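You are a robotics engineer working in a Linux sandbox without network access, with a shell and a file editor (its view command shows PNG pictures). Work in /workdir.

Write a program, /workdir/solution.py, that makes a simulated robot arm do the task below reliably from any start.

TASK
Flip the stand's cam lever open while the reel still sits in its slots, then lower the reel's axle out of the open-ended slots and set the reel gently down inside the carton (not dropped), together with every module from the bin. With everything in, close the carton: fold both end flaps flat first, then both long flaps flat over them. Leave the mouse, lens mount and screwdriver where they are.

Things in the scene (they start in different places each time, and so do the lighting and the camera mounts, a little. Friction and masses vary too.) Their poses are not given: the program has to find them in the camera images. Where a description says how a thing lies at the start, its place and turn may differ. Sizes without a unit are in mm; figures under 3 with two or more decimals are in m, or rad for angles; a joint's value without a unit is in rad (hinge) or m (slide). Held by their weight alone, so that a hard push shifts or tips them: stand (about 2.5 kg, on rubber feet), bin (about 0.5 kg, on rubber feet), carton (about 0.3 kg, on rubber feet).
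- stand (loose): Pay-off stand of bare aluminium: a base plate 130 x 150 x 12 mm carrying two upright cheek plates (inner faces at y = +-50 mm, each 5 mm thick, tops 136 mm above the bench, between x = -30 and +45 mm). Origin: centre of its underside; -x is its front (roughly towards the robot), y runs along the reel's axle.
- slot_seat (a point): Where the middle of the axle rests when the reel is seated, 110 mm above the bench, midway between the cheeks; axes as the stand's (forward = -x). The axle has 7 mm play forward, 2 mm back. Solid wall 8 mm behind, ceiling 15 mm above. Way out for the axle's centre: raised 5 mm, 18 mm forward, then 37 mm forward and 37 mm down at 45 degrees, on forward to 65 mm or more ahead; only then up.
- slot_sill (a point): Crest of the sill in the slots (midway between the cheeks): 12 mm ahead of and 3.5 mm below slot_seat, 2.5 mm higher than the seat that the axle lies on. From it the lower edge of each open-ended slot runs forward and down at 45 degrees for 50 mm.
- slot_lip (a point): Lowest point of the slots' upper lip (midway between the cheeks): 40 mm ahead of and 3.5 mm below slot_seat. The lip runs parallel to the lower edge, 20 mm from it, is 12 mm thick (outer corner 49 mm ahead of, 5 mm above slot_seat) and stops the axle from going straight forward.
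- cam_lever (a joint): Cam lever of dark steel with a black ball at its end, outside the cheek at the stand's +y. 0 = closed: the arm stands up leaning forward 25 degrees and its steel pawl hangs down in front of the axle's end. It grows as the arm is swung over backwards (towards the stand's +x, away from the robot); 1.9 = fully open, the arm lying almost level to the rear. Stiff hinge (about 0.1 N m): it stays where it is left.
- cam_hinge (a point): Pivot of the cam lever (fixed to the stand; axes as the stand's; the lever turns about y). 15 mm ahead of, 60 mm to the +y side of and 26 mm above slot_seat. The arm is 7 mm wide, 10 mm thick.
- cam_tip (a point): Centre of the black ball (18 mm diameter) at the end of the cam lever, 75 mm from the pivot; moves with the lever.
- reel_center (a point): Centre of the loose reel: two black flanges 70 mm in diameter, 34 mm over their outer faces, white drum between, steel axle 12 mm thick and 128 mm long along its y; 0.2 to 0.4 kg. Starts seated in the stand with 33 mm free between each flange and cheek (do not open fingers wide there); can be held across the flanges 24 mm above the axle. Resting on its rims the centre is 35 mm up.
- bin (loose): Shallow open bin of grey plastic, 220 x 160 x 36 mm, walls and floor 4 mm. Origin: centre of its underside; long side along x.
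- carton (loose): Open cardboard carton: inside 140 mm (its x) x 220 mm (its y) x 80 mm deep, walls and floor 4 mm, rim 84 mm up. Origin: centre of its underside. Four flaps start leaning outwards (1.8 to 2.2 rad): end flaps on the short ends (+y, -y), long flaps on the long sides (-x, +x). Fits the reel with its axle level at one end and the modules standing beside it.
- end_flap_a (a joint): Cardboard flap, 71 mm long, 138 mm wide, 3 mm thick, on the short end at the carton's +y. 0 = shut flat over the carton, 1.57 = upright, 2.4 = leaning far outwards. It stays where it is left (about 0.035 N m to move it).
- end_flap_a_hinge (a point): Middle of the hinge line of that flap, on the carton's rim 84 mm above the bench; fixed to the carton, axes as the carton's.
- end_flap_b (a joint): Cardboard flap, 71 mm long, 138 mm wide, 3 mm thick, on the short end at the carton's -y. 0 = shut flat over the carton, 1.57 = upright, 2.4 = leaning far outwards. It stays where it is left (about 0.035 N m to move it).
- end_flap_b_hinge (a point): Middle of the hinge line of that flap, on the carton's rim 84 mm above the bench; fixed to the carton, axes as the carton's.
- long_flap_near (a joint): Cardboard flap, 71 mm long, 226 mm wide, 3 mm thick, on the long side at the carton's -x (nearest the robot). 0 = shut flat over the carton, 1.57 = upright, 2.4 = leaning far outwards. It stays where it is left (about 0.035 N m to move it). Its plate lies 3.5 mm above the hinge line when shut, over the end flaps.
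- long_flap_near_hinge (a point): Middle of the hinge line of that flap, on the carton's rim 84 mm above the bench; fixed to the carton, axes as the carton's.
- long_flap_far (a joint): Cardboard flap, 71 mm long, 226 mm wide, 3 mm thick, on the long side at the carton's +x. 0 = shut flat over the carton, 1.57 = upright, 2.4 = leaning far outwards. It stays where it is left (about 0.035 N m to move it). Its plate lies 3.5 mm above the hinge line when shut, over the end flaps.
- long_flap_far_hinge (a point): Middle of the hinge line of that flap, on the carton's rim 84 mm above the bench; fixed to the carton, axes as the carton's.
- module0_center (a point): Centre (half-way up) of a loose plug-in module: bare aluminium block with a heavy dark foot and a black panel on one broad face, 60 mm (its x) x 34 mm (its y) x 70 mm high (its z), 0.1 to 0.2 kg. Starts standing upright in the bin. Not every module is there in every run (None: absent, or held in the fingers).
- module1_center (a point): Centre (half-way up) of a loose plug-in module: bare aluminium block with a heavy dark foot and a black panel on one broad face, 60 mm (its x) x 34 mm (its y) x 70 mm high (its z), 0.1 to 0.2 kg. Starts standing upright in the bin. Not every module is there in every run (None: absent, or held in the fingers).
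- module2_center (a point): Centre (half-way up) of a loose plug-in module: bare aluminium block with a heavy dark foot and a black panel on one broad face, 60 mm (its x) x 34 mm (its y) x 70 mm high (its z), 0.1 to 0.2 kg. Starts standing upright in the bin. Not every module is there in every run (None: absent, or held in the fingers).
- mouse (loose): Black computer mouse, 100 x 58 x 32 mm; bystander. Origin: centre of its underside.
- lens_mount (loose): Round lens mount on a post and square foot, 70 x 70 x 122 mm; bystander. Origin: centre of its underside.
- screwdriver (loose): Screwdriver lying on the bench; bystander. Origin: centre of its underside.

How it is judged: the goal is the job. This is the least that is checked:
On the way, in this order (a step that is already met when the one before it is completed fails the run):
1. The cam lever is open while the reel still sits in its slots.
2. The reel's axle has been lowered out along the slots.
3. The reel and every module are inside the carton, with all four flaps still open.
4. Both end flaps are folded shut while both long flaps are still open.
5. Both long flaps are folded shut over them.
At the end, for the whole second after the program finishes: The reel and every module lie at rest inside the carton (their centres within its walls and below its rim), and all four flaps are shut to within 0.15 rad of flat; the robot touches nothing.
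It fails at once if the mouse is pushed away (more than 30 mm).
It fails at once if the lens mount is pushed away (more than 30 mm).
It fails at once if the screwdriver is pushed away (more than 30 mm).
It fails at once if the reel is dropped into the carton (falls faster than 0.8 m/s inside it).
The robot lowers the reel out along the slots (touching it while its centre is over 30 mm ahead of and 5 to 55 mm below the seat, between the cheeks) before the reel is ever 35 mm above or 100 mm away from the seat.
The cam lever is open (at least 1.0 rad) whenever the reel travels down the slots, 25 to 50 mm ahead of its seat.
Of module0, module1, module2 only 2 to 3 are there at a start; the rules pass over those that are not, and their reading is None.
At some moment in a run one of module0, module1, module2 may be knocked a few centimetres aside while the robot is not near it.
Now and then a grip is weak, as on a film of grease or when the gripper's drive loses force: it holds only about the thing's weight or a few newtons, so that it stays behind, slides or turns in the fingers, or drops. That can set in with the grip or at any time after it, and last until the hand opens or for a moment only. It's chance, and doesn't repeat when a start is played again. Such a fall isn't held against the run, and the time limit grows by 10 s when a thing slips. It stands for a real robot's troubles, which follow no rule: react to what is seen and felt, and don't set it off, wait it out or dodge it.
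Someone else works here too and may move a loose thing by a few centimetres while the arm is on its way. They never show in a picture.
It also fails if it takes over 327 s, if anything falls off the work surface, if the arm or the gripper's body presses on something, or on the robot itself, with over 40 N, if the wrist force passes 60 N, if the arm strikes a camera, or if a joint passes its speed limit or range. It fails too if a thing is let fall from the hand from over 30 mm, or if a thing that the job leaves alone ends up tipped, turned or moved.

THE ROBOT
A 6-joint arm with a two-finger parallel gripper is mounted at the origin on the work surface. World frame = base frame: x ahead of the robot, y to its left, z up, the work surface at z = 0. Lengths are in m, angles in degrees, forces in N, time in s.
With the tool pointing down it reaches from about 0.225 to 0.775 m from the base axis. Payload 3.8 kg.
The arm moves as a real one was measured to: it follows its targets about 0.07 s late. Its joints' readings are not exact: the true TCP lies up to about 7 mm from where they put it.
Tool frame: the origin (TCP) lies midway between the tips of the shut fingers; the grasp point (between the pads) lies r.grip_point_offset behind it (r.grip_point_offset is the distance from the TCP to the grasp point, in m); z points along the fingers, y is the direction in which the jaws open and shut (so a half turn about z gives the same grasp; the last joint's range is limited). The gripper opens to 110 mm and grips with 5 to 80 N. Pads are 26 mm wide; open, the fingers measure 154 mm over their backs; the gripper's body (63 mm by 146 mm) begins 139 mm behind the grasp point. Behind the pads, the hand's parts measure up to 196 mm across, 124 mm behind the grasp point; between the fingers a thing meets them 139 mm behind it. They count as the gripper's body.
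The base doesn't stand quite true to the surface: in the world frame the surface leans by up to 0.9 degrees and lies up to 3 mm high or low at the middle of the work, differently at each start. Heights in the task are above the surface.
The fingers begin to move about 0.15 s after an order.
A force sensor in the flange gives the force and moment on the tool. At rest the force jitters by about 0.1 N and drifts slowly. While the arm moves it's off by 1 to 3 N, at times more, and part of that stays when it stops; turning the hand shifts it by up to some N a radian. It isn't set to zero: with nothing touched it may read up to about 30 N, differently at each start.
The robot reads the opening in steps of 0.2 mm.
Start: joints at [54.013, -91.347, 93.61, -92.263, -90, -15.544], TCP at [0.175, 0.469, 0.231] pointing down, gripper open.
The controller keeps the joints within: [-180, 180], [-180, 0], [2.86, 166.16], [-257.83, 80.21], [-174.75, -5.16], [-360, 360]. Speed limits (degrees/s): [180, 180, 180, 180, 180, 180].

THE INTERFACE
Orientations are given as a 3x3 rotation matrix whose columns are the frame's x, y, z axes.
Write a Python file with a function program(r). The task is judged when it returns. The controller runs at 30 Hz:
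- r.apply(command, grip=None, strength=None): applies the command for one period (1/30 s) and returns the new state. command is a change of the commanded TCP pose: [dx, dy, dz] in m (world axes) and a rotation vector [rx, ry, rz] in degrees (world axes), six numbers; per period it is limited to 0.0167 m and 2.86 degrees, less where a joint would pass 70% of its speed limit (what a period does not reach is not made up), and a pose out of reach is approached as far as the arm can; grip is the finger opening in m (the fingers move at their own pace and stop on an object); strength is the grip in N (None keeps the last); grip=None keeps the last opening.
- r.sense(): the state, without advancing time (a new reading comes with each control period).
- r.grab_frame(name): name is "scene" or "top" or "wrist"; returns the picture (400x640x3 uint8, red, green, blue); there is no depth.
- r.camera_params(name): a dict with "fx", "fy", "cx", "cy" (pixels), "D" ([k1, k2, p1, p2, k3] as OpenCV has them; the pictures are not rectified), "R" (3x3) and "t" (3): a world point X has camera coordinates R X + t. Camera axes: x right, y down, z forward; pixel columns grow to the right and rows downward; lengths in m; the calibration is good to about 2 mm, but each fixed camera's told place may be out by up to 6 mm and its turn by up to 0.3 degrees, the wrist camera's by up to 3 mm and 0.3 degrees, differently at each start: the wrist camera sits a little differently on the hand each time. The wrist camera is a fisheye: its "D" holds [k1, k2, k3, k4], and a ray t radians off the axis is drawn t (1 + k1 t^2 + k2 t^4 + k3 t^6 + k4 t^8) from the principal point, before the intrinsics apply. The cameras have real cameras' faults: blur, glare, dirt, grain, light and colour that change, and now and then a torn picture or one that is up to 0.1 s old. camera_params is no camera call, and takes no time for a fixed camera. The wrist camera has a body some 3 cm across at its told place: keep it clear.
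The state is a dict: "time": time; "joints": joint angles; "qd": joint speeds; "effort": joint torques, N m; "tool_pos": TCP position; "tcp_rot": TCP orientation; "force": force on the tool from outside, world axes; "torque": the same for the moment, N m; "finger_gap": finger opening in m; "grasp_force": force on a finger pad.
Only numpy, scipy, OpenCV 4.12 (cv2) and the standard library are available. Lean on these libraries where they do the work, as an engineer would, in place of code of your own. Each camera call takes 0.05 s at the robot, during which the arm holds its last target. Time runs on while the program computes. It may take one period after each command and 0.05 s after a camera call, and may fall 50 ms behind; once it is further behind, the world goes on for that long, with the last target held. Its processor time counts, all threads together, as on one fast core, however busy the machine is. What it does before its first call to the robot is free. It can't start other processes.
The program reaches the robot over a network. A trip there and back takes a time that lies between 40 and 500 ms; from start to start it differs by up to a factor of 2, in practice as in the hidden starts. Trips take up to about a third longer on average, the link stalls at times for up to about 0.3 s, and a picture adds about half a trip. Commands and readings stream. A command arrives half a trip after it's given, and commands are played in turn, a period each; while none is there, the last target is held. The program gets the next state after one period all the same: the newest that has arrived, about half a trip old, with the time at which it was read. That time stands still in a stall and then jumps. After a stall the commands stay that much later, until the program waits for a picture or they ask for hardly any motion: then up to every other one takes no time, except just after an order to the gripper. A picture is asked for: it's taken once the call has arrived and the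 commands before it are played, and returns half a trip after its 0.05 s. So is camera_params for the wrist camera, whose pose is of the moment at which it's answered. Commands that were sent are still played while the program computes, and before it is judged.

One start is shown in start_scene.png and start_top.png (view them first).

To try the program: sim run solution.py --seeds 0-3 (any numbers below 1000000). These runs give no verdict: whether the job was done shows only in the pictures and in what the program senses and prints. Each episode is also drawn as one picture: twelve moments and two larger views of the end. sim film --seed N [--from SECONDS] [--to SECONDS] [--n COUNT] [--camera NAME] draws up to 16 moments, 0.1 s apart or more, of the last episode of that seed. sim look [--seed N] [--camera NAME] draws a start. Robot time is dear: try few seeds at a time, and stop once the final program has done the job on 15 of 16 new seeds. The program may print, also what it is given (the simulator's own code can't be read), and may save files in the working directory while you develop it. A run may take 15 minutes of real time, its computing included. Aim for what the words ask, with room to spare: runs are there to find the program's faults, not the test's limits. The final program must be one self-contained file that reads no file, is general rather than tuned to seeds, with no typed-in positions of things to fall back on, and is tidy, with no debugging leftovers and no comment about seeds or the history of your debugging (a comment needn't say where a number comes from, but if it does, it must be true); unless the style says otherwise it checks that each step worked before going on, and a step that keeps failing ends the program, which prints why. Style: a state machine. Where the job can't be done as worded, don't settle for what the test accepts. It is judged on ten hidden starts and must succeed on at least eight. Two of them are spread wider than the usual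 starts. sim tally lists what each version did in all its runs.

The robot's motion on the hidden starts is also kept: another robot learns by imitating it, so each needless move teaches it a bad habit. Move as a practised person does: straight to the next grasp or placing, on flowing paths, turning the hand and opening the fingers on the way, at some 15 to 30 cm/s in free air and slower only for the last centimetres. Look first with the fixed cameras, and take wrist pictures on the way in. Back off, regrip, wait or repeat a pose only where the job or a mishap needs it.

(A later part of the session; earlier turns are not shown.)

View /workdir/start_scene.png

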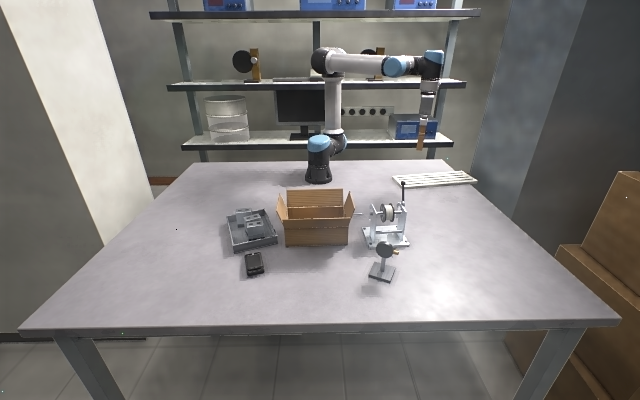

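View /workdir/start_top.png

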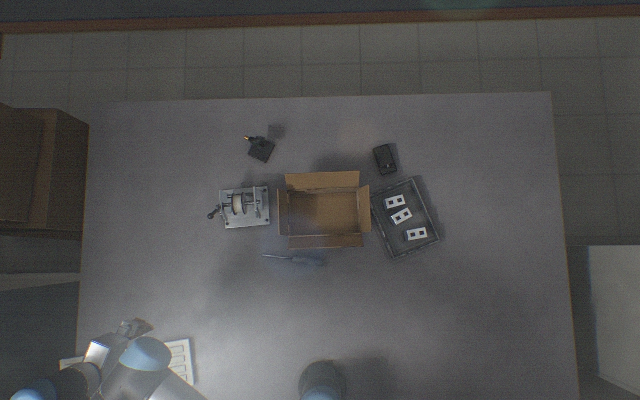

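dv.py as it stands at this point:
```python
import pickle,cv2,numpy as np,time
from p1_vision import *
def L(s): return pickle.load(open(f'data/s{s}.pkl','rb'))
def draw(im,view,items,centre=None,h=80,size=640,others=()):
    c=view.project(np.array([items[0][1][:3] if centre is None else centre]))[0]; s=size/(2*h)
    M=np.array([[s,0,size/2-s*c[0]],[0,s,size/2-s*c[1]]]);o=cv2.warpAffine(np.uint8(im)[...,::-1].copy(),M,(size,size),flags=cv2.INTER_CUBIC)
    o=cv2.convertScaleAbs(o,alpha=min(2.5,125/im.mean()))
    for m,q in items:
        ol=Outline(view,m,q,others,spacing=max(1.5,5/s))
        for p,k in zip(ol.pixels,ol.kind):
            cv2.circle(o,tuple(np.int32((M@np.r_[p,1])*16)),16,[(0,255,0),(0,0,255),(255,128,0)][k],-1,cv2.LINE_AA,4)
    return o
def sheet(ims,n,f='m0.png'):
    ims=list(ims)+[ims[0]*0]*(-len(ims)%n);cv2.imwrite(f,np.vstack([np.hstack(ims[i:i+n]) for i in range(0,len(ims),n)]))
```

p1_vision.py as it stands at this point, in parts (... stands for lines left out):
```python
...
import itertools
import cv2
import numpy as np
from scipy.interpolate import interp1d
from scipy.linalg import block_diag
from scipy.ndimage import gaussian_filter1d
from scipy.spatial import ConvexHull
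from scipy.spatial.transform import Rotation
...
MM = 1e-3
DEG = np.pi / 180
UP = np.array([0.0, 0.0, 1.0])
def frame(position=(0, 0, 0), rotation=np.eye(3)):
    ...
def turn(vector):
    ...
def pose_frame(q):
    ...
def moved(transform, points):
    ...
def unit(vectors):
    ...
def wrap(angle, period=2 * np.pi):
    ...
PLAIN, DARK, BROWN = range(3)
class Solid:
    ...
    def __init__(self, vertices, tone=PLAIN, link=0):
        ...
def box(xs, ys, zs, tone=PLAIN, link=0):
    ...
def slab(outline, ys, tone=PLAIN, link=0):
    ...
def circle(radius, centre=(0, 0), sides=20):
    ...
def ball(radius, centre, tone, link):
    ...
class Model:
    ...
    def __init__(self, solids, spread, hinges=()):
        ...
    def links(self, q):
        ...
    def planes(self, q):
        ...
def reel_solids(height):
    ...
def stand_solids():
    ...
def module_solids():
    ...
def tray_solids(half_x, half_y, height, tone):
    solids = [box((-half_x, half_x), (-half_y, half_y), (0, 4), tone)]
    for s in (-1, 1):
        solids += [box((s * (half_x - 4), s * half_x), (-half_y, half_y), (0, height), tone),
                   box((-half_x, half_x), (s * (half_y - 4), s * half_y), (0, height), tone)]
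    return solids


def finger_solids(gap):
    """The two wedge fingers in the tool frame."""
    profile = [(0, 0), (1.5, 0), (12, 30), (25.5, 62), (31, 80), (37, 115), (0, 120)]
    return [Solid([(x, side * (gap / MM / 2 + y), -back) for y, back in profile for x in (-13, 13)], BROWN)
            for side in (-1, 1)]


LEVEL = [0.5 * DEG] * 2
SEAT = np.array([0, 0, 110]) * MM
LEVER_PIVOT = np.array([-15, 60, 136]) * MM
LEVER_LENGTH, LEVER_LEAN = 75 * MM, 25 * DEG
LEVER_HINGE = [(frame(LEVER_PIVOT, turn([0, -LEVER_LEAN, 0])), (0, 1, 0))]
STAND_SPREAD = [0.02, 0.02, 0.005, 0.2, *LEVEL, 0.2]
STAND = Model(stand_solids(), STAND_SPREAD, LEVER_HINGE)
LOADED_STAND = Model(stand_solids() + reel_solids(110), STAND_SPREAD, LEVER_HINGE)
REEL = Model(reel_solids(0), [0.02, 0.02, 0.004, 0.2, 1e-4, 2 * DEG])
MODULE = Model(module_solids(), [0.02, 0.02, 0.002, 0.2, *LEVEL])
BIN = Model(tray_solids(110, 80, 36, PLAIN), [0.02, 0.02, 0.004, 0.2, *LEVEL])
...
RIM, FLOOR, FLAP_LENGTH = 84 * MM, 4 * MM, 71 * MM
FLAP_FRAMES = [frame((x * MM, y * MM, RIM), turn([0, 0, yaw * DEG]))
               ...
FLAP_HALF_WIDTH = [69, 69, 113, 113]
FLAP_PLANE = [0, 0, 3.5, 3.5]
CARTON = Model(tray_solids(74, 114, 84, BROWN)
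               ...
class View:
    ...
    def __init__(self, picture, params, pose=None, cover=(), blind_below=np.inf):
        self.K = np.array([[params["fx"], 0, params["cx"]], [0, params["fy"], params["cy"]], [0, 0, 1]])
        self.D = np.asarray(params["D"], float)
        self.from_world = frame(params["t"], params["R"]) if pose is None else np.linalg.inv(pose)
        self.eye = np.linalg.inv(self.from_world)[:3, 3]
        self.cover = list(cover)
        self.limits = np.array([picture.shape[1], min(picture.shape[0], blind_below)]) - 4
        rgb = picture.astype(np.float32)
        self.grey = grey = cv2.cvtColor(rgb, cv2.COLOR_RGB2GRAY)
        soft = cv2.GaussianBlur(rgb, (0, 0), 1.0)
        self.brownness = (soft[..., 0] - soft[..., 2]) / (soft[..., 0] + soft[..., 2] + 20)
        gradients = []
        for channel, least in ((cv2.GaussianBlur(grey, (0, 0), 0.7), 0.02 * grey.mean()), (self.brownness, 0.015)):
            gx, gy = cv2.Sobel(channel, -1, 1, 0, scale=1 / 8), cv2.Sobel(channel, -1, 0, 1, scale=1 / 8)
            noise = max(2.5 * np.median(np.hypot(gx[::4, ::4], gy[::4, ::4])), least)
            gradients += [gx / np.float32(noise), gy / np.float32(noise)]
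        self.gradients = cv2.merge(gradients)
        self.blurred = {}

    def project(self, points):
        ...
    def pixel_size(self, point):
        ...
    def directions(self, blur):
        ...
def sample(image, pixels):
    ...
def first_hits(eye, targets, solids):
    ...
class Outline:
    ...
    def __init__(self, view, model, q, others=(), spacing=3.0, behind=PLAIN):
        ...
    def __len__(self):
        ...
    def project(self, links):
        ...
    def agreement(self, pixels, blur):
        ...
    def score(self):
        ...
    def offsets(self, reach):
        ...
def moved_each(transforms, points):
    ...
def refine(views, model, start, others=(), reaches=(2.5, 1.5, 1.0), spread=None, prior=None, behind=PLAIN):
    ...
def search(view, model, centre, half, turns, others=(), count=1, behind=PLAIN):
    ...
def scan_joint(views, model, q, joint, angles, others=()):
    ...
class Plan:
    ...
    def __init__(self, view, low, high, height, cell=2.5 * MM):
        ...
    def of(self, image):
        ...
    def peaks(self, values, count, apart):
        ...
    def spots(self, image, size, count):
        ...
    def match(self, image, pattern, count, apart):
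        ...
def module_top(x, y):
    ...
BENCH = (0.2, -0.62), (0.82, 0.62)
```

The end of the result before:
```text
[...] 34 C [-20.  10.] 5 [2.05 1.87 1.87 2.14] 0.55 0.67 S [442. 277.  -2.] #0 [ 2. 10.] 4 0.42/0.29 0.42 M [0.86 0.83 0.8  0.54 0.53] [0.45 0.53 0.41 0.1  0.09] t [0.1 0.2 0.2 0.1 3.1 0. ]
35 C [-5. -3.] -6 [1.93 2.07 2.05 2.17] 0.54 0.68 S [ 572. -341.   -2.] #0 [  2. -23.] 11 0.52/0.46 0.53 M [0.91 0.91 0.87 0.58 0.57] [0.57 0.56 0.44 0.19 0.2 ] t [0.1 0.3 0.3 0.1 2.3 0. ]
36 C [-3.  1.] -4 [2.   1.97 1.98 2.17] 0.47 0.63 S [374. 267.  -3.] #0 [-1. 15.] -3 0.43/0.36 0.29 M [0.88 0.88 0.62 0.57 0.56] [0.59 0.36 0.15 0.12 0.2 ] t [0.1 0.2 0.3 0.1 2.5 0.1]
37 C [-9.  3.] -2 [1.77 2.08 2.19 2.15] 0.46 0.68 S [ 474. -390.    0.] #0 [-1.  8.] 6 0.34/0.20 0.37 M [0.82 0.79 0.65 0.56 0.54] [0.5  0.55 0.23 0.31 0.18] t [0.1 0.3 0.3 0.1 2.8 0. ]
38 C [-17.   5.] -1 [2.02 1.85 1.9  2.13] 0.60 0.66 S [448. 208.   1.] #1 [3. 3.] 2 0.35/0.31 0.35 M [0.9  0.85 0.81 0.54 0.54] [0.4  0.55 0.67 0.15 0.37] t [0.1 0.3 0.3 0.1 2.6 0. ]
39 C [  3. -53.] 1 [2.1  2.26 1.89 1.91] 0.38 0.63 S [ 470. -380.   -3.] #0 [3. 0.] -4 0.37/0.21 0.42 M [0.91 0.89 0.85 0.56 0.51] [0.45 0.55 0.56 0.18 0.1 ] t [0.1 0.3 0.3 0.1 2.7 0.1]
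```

```bash
cd /workdir; cat > t4.py <<'E'
from dv import *
from scipy.optimize import least_squares
o,l=pickle.load(open('data/survey.pkl','rb'))
Q=np.radians([s['joints'] for p,s in l[::10]]);P=np.array([s['tool_pos'] for p,s in l[::10]])
def fk(q,x):
    T=np.diag([-1.,-1,1,1])
    for t,d,a,al in zip(q,[x[0],0,0,x[1],x[2],x[3]],[0,-x[4],-x[5],0,0,0],[np.pi/2,0,0,np.pi/2,-np.pi/2,0]):
        T=T@frame((0,0,d),turn([0,0,t]))@frame((a,0,0),turn([al,0,0]))
    return T[:3,3]
r=least_squares(lambda x:(np.array([fk(q,x) for q in Q])-P).ravel(),[.16,.13,.1,.34,.425,.392]);print(r.x,np.abs(r.fun).max())
x=r.x
for z in (.04,.13,.17,.22,.25):
  print(z,[round(np.hypot(np.sqrt(x[4]**2+x[5]**2+2*x[4]*x[5]*np.cos(e*DEG)-(z+x[3]-x[0])**2)+x[2],x[1]),3) for e in (3,25,40)])
R=[];ims=[]
for s in range(40):
    d=L(s);st=d['s'];tool=frame(st['tool_pos'],st['tcp_rot']);cam=np.linalg.inv(tool)@np.linalg.inv(frame(d['wrist_p']['t'],d['wrist_p']['R']))
    v=View(d['wrist'][0],d['wrist_p'],cam,blind_below=315)
    F=Model(finger_solids(st['finger_gap']),[.003]*3+[1e-4]*3)
    q,sc=refine([v],F,np.zeros(6),reaches=(4,2.5,1.5,1));R.append(np.r_[q[:3]*1e3,sc])
    if s<6: ims.append(draw(d['wrist'][0],v,[(F,q)],[0,0,-.05],h=200,size=960)[350:750])
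R=np.array(R);print(R.round(1).T,R.mean(0),R.std(0));sheet(ims,2)
ims=[]
for i in (16,17,20):
    im=o[i]['im'][0];v=View(im,o[i]['p']);t=time.process_time()
    c=Plan(v,(.48,-.46),(.72,-.22),.07).match(v.grey,module_top,4,.03);print(np.round([x[2] for x in c],2),time.process_time()-t)
    ms=[refine([v],MODULE,[*p,.035,a,0,0],spread=[.02,.02,.01,.2,.01,.01]) for p,a,_ in c[:2]]
    qb,sb=search(v,BIN,[.6,-.346,-.004,.45,0,0],.04,[-.1,0,.1])[0];qb,sb=refine([v],BIN,qb)
    for q,s in ms+[(qb,sb)]: print((q[:3]*1e3).round(1),(q[3:]/DEG).round(1),round(s,2))
    ims.append(draw(im,v,[(BIN,qb)]+[(MODULE,q) for q,s in ms],h=120))
for i in (11,14,9):
    im=o[i]['im'][0];st=o[i]['s'];tool=frame(st['tool_pos'],st['tcp_rot']);v=View(im,o[i]['p'],cover=[(s.planes@np.linalg.inv(tool),BROWN) for s in finger_solids(st['finger_gap'])],blind_below=340)
    q,s=search(v,CARTON,[.556,.022,0,-.07,0,0,1.96,2.1,1.98,2.07],.04,[-.1,0,.1])[0];q,s=refine([v],CARTON,q,reaches=(4,2.5,1.5,1));print((q[:3]*1e3).round(1),(q[3:6]/DEG).round(1),q[6:].round(2),s)
    ims.append(draw(im,v,[(CARTON,q)],h=180))
sheet(ims,3,'m1.png')
E
export OMP_NUM_THREADS=1 OPENBLAS_NUM_THREADS=1; python3 t4.py
```

View /workdir/m0.png

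View /workdir/m1.png

```text
[0.163  0.134  0.1    0.3413 0.425  0.392 ] 2.6263435870532703e-12
0.04 [np.float64(0.897), np.float64(0.878), np.float64(0.847)]
0.13 [np.float64(0.867), np.float64(0.846), np.float64(0.814)]
0.17 [np.float64(0.849), np.float64(0.829), np.float64(0.796)]
0.22 [np.float64(0.824), np.float64(0.802), np.float64(0.768)]
0.25 [np.float64(0.807), np.float64(0.784), np.float64(0.749)]
[[ 2.7  2.2  3.3  1.  -0.4 -1.2  1.   0.7  0.9  1.   2.6  2.7  1.2  1.6
   2.3  1.5  1.8 -0.8  3.1  0.8  0.6  0.1  2.   2.  -1.4  2.7  2.5 -0.
   0.6  2.4  2.  -1.   1.7 -1.7  3.1  2.1 -0.2  1.3  1.9 -0.6]
 [ 0.6  3.4  2.3  2.4  1.9  0.8  0.8  2.5  2.9  0.2  3.4  1.   1.1  0.7
   1.7  3.8  2.3  2.1  2.9  3.6  1.9  2.   1.7  2.1  4.5  3.2  3.1 -0.1
   3.   1.8  2.  -0.1  2.6  1.7  2.1  1.6  0.8  2.2  1.5  0.6]
 [ 2.1  0.1  4.4  0.  -1.9 -3.1 -0.8 -3.  -1.   1.6  1.  -1.5  1.7  2.4
   0.4  1.9 -1.9 -2.9  3.5 -0.4 -2.7 -1.   2.1 -1.4 -1.9  2.3  1.4 -2.9
  -0.6 -2.5 -1.5 -3.5  3.4 -2.6  1.6 -0.3 -2.8 -2.2 -3.  -1.6]
 [ 0.6  0.6  0.6  0.7  0.6  0.7  0.5  0.7  0.4  0.5  0.6  0.6  0.6  0.6
   0.6  0.6  0.5  0.7  0.4  0.6  0.6  0.7  0.7  0.7  0.7  0.7  0.3  0.7
   0.3  0.7  0.6  0.6  0.7  0.6  0.7  0.6  0.7  0.7  0.7  0.6]] [ 1.19464375  1.97352729 -0.42916359  0.60093902] [1.32919113 1.07699287 2.1432484  0.09925525]
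[0.95 0.79 0.51 0.5 ] 0.3256650480000003
[ 673.6 -321.4   25.8] [72.6 -0.  -0. ] 0.61
[ 553.3 -376.4   22.9] [111.7  -0.    0.2] 0.67
[ 602.8 -337.2   -8.1] [26.3  0.  -0. ] 0.6
[0.94 0.79 0.5  0.49] 0.3246238359999998
[ 673.  -321.4   27. ] [72.9  0.   0.3] 0.6
[ 552.6 -376.7   23. ] [111.8  -0.    0.3] 0.68
[ 599.1 -339.    -7.5] [26.1  0.   0.2] 0.59
[0.91 0.79 0.52 0.52] 0.2954007430000001
[ 670.9 -327.2   27.9] [73.1  0.   0.4] 0.67
[ 552.4 -384.2   20.5] [1.12e+02 1.00e-01 3.00e-01] 0.58
[ 598.1 -344.1   -9.1] [26.3 -0.   0.1] 0.56
[545.6  29.1  -5.7] [-4.1  0.3 -0.1] [2.01 2.06 1.93 2.12] 0.6803302764892578
[549.6  29.2  -5.5] [-3.7  0.3  0.5] [2.01 2.07 2.07 2.04] 0.6013838052749634
[549.3  30.1  -4.6] [-3.6 -0.2 -0.5] [1.93 2.11 1.97 2.05] 0.61719810962677
```

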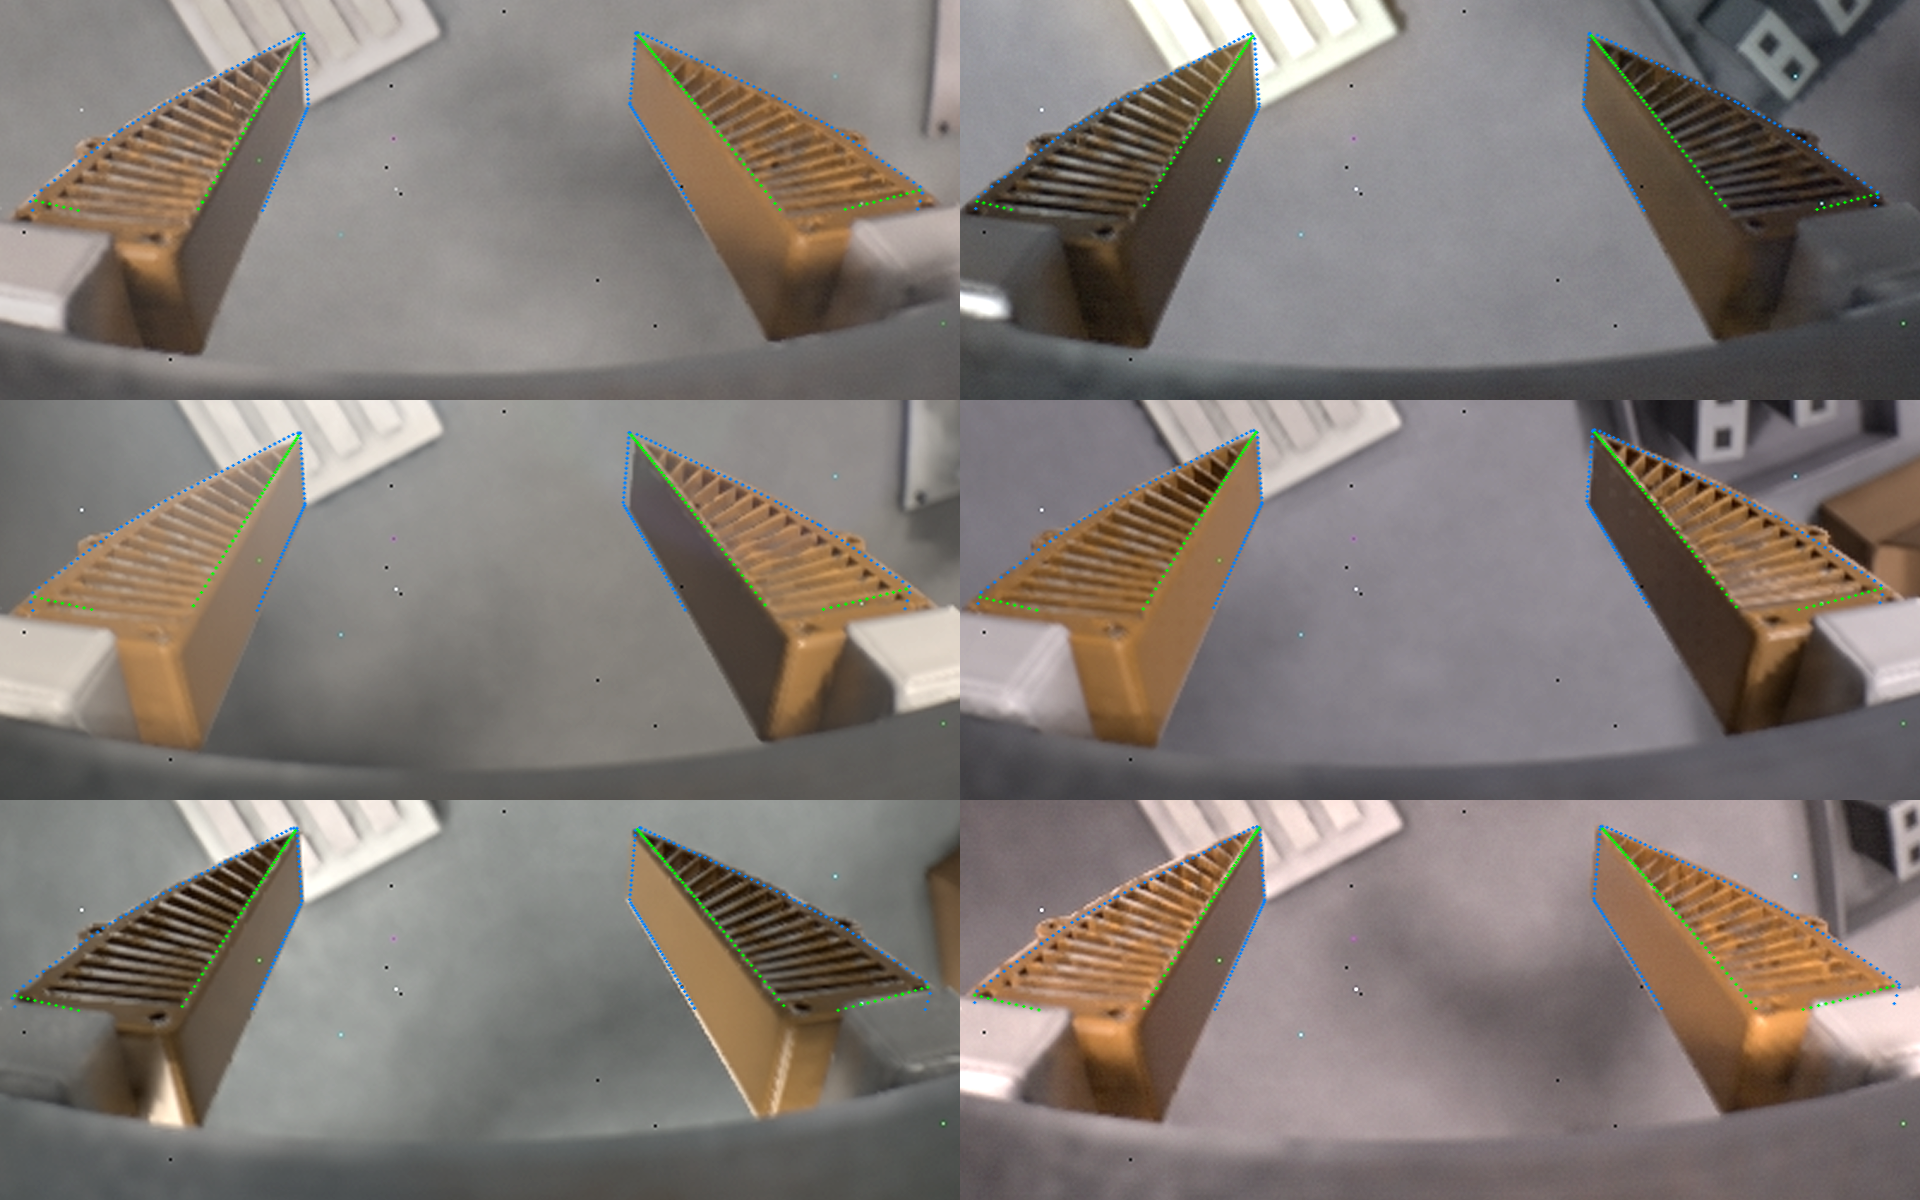

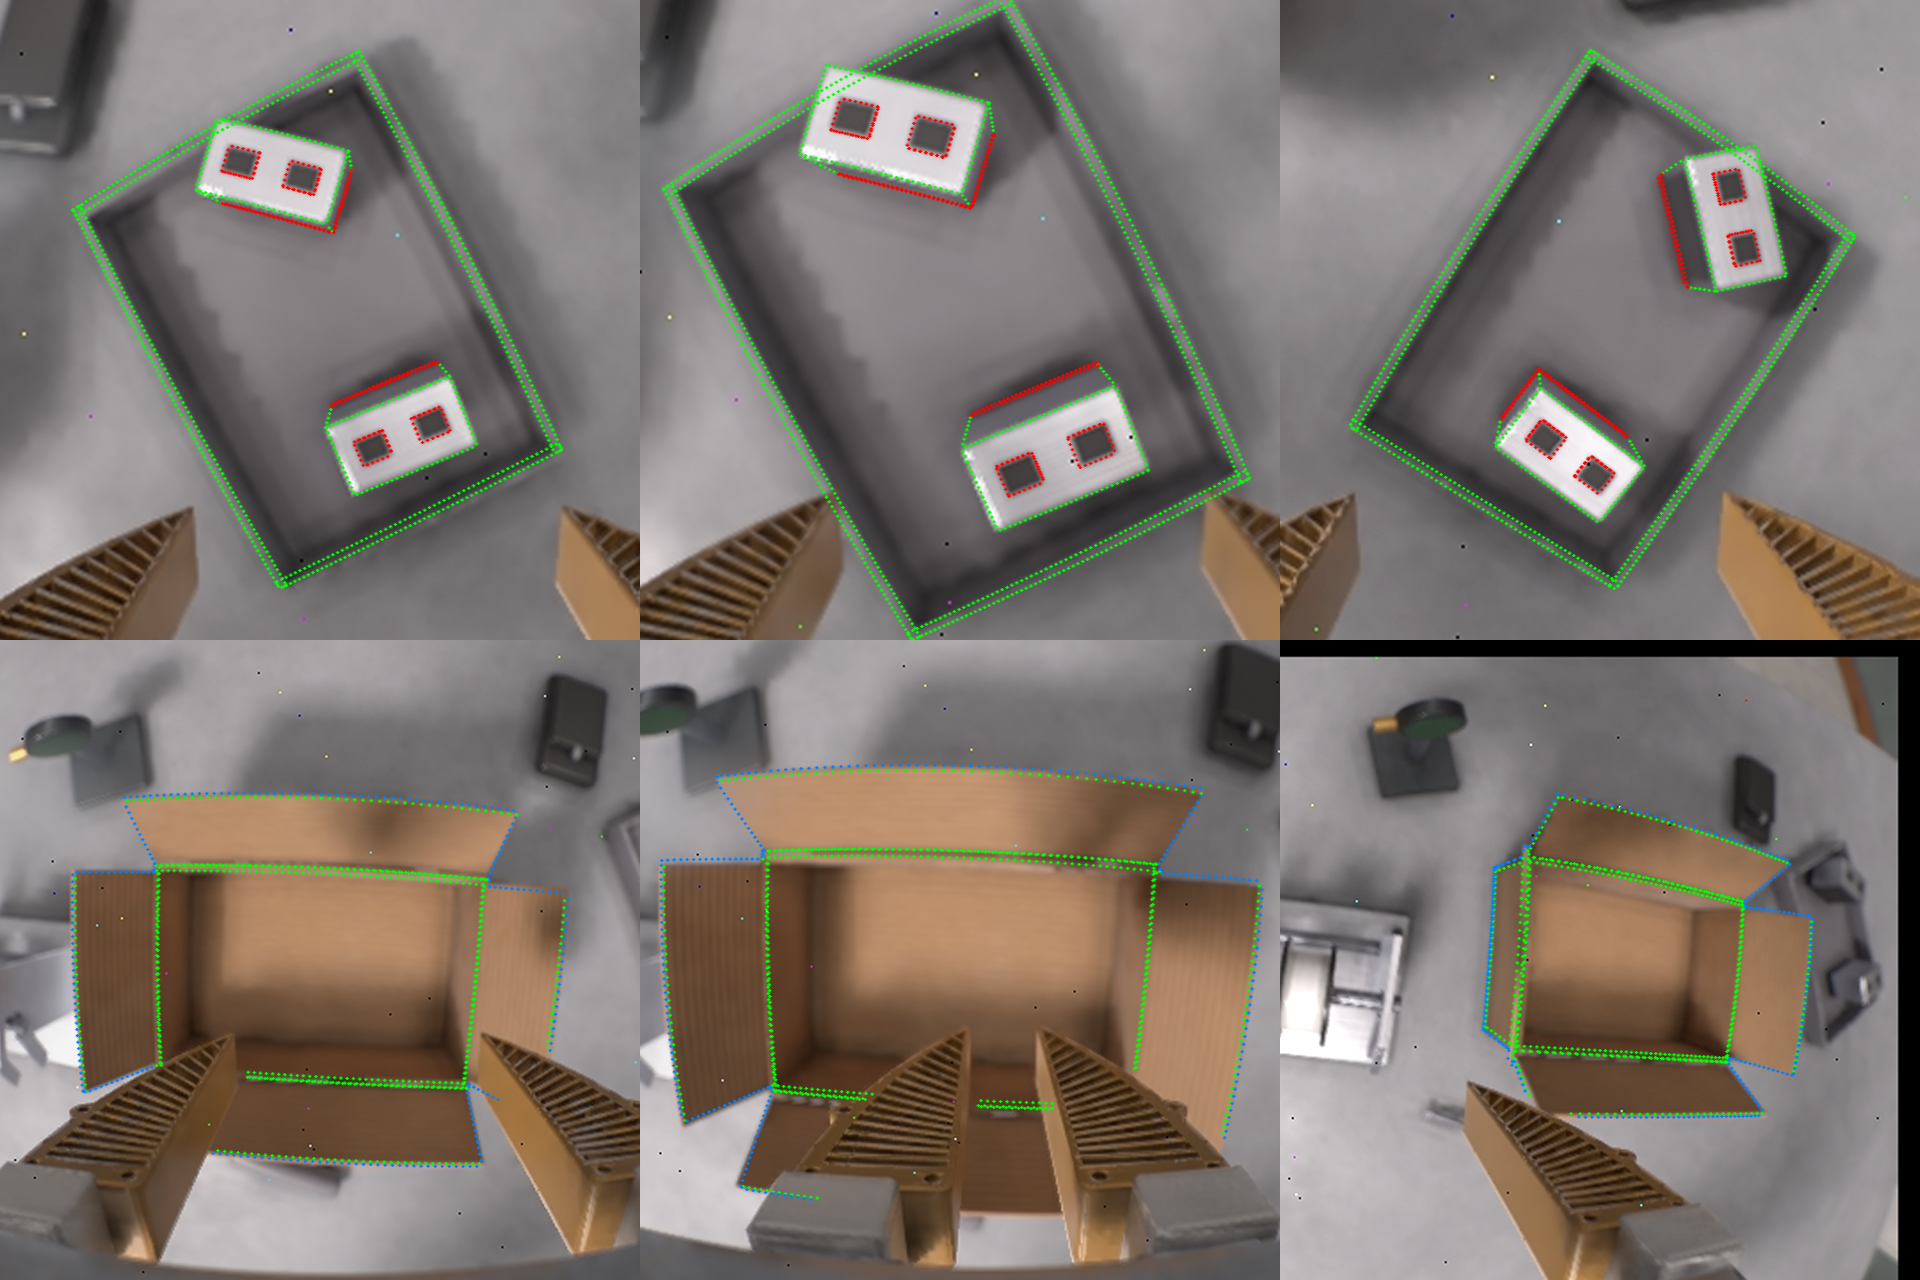

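```bash
cd /workdir; python3 - <<'E'
t=open('p1_vision.py').read()
t=t.replace("""        self.brownness = (soft[..., 0] - soft[..., 2]) / (soft[..., 0] + soft[..., 2] + 20)
""","""        red, _, blue = cv2.split(soft / np.median(soft[100:300:4, 160:480:4], (0, 1)))
        self.brownness = (red - blue) / (red + blue + 0.2)
""").replace("(self.brownness, 0.015)","(red - blue, 0.02)")
t=t.replace("""    solids = [box((-half_x, half_x), (-half_y, half_y), (0, 4), tone)]
""","""    solids = [box((4 - half_x, half_x - 4), (4 - half_y, half_y - 4), (0, 4), tone)]
""").replace("box((-half_x, half_x), (s * (half_y - 4)","box((4 - half_x, half_x - 4), (s * (half_y - 4)")
t=t.replace("[(0, 0), (1.5, 0), (12, 30), (25.5, 62), (31, 80), (37, 115), (0, 120)]","[(0, 0), (1.5, 0), (13.5, 30), (26, 62), (32, 80), (38, 120), (0, 120)]")
open('p1_vision.py','w').write(t)
E
cat > t4.py <<'E'
from dv import *
np.set_printoptions(suppress=True,linewidth=200)
o,l=pickle.load(open('data/survey.pkl','rb'))
for spread in ([.003]*3+[1e-4]*3,[.005]*3+[.02]*3):
 for tone in (BROWN,PLAIN):
  R=[];ims=[]
  for s in range(40):
    d=L(s);st=d['s'];tool=frame(st['tool_pos'],st['tcp_rot']);cam=np.linalg.inv(tool)@np.linalg.inv(frame(d['wrist_p']['t'],d['wrist_p']['R']))
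    v=View(d['wrist'][0],d['wrist_p'],cam,blind_below=350)
    S=finger_solids(st['finger_gap'])
    q,sc=refine([v],Model(S,spread),np.zeros(6),reaches=(4,2.5))
    for x in S:x.tone=tone
    q,sc=refine([v],Model(S,spread),q,reaches=(1.5,1,1),prior=np.zeros(6));R.append(np.r_[q[:3]*1e3,q[3:]/DEG,sc])
  R=np.array(R);print(R.mean(0).round(2),R.std(0).round(2),R[10].round(2))
ims=[]
for i in (11,12,13,14,15,9):
    im=o[i]['im'][0];st=o[i]['s'];tool=frame(st['tool_pos'],st['tcp_rot']);v=View(im,o[i]['p'],cover=[(s.planes@np.linalg.inv(tool),BROWN) for s in finger_solids(st['finger_gap'])],blind_below=312)
    q,s=search(v,CARTON,[.556,.022,0,-.07,0,0,1.96,2.1,1.98,2.07],.04,[-.1,0,.1])[0];q,s=refine([v],CARTON,q,reaches=(4,2.5,1.5,1));print((q[:3]*1e3).round(1),(q[3:6]/DEG).round(1),q[6:].round(2),s)
    if i in (11,14): ims+=[draw(im,v,[(CARTON,q)],q[:3]+[.05,.08,.08],h=80),draw(im,v,[(CARTON,q)],q[:3]+[-.05,.08,.08],h=80),draw(im,v,[(CARTON,q)],q[:3]+[.05,-.08,.08],h=80)]
sheet(ims,3,'m1.png')
E
export OMP_NUM_THREADS=1 OPENBLAS_NUM_THREADS=1; python3 t4.py
```

View /workdir/m1.png

```text
[ 1.43  1.99  1.59  0.   -0.    0.    0.57] [1.44 1.13 2.78 0.   0.   0.   0.09] [ 2.61  3.69  1.54 -0.    0.   -0.    0.54]
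[1.6  1.99 1.53 0.   0.   0.   0.53] [1.49 1.12 2.92 0.   0.   0.   0.06] [ 2.7   3.64  1.49 -0.   -0.   -0.    0.6 ]
[1.43 1.87 1.68 0.1  0.01 0.02 0.58] [1.74 1.07 2.61 0.33 0.39 0.28 0.09] [ 2.65  3.29  3.1   0.6   0.05 -0.14  0.55]
[2.01 1.85 1.23 0.07 0.37 0.01 0.54] [1.78 1.08 2.62 0.37 0.46 0.45 0.06] [ 2.81  3.89  1.27  0.05  0.17 -0.31  0.61]
[545.6  28.5  -5.4] [-4.   0.4 -0.4] [2.02 2.06 1.96 2.11] 0.6201602816581726
[545.1  28.2  -4.5] [-3.9  0.7 -0.4] [2.01 2.05 1.99 2.11] 0.6099931597709656
[546.   29.8  -7.4] [-4.   0.3  0.2] [2.02 2.1  1.99 2.12] 0.6072632074356079
[549.1  29.1  -5.1] [-3.7  0.6  0.6] [2.01 2.06 2.03 2.03] 0.5761727690696716
[545.5  28.5  -5.3] [-4.   0.5 -0.4] [2.01 2.06 1.96 2.11] 0.6209521293640137
[548.9  32.9  -2.5] [-3.9  0.1 -0. ] [1.93 2.16 1.98 2.03] 0.5981637835502625
```

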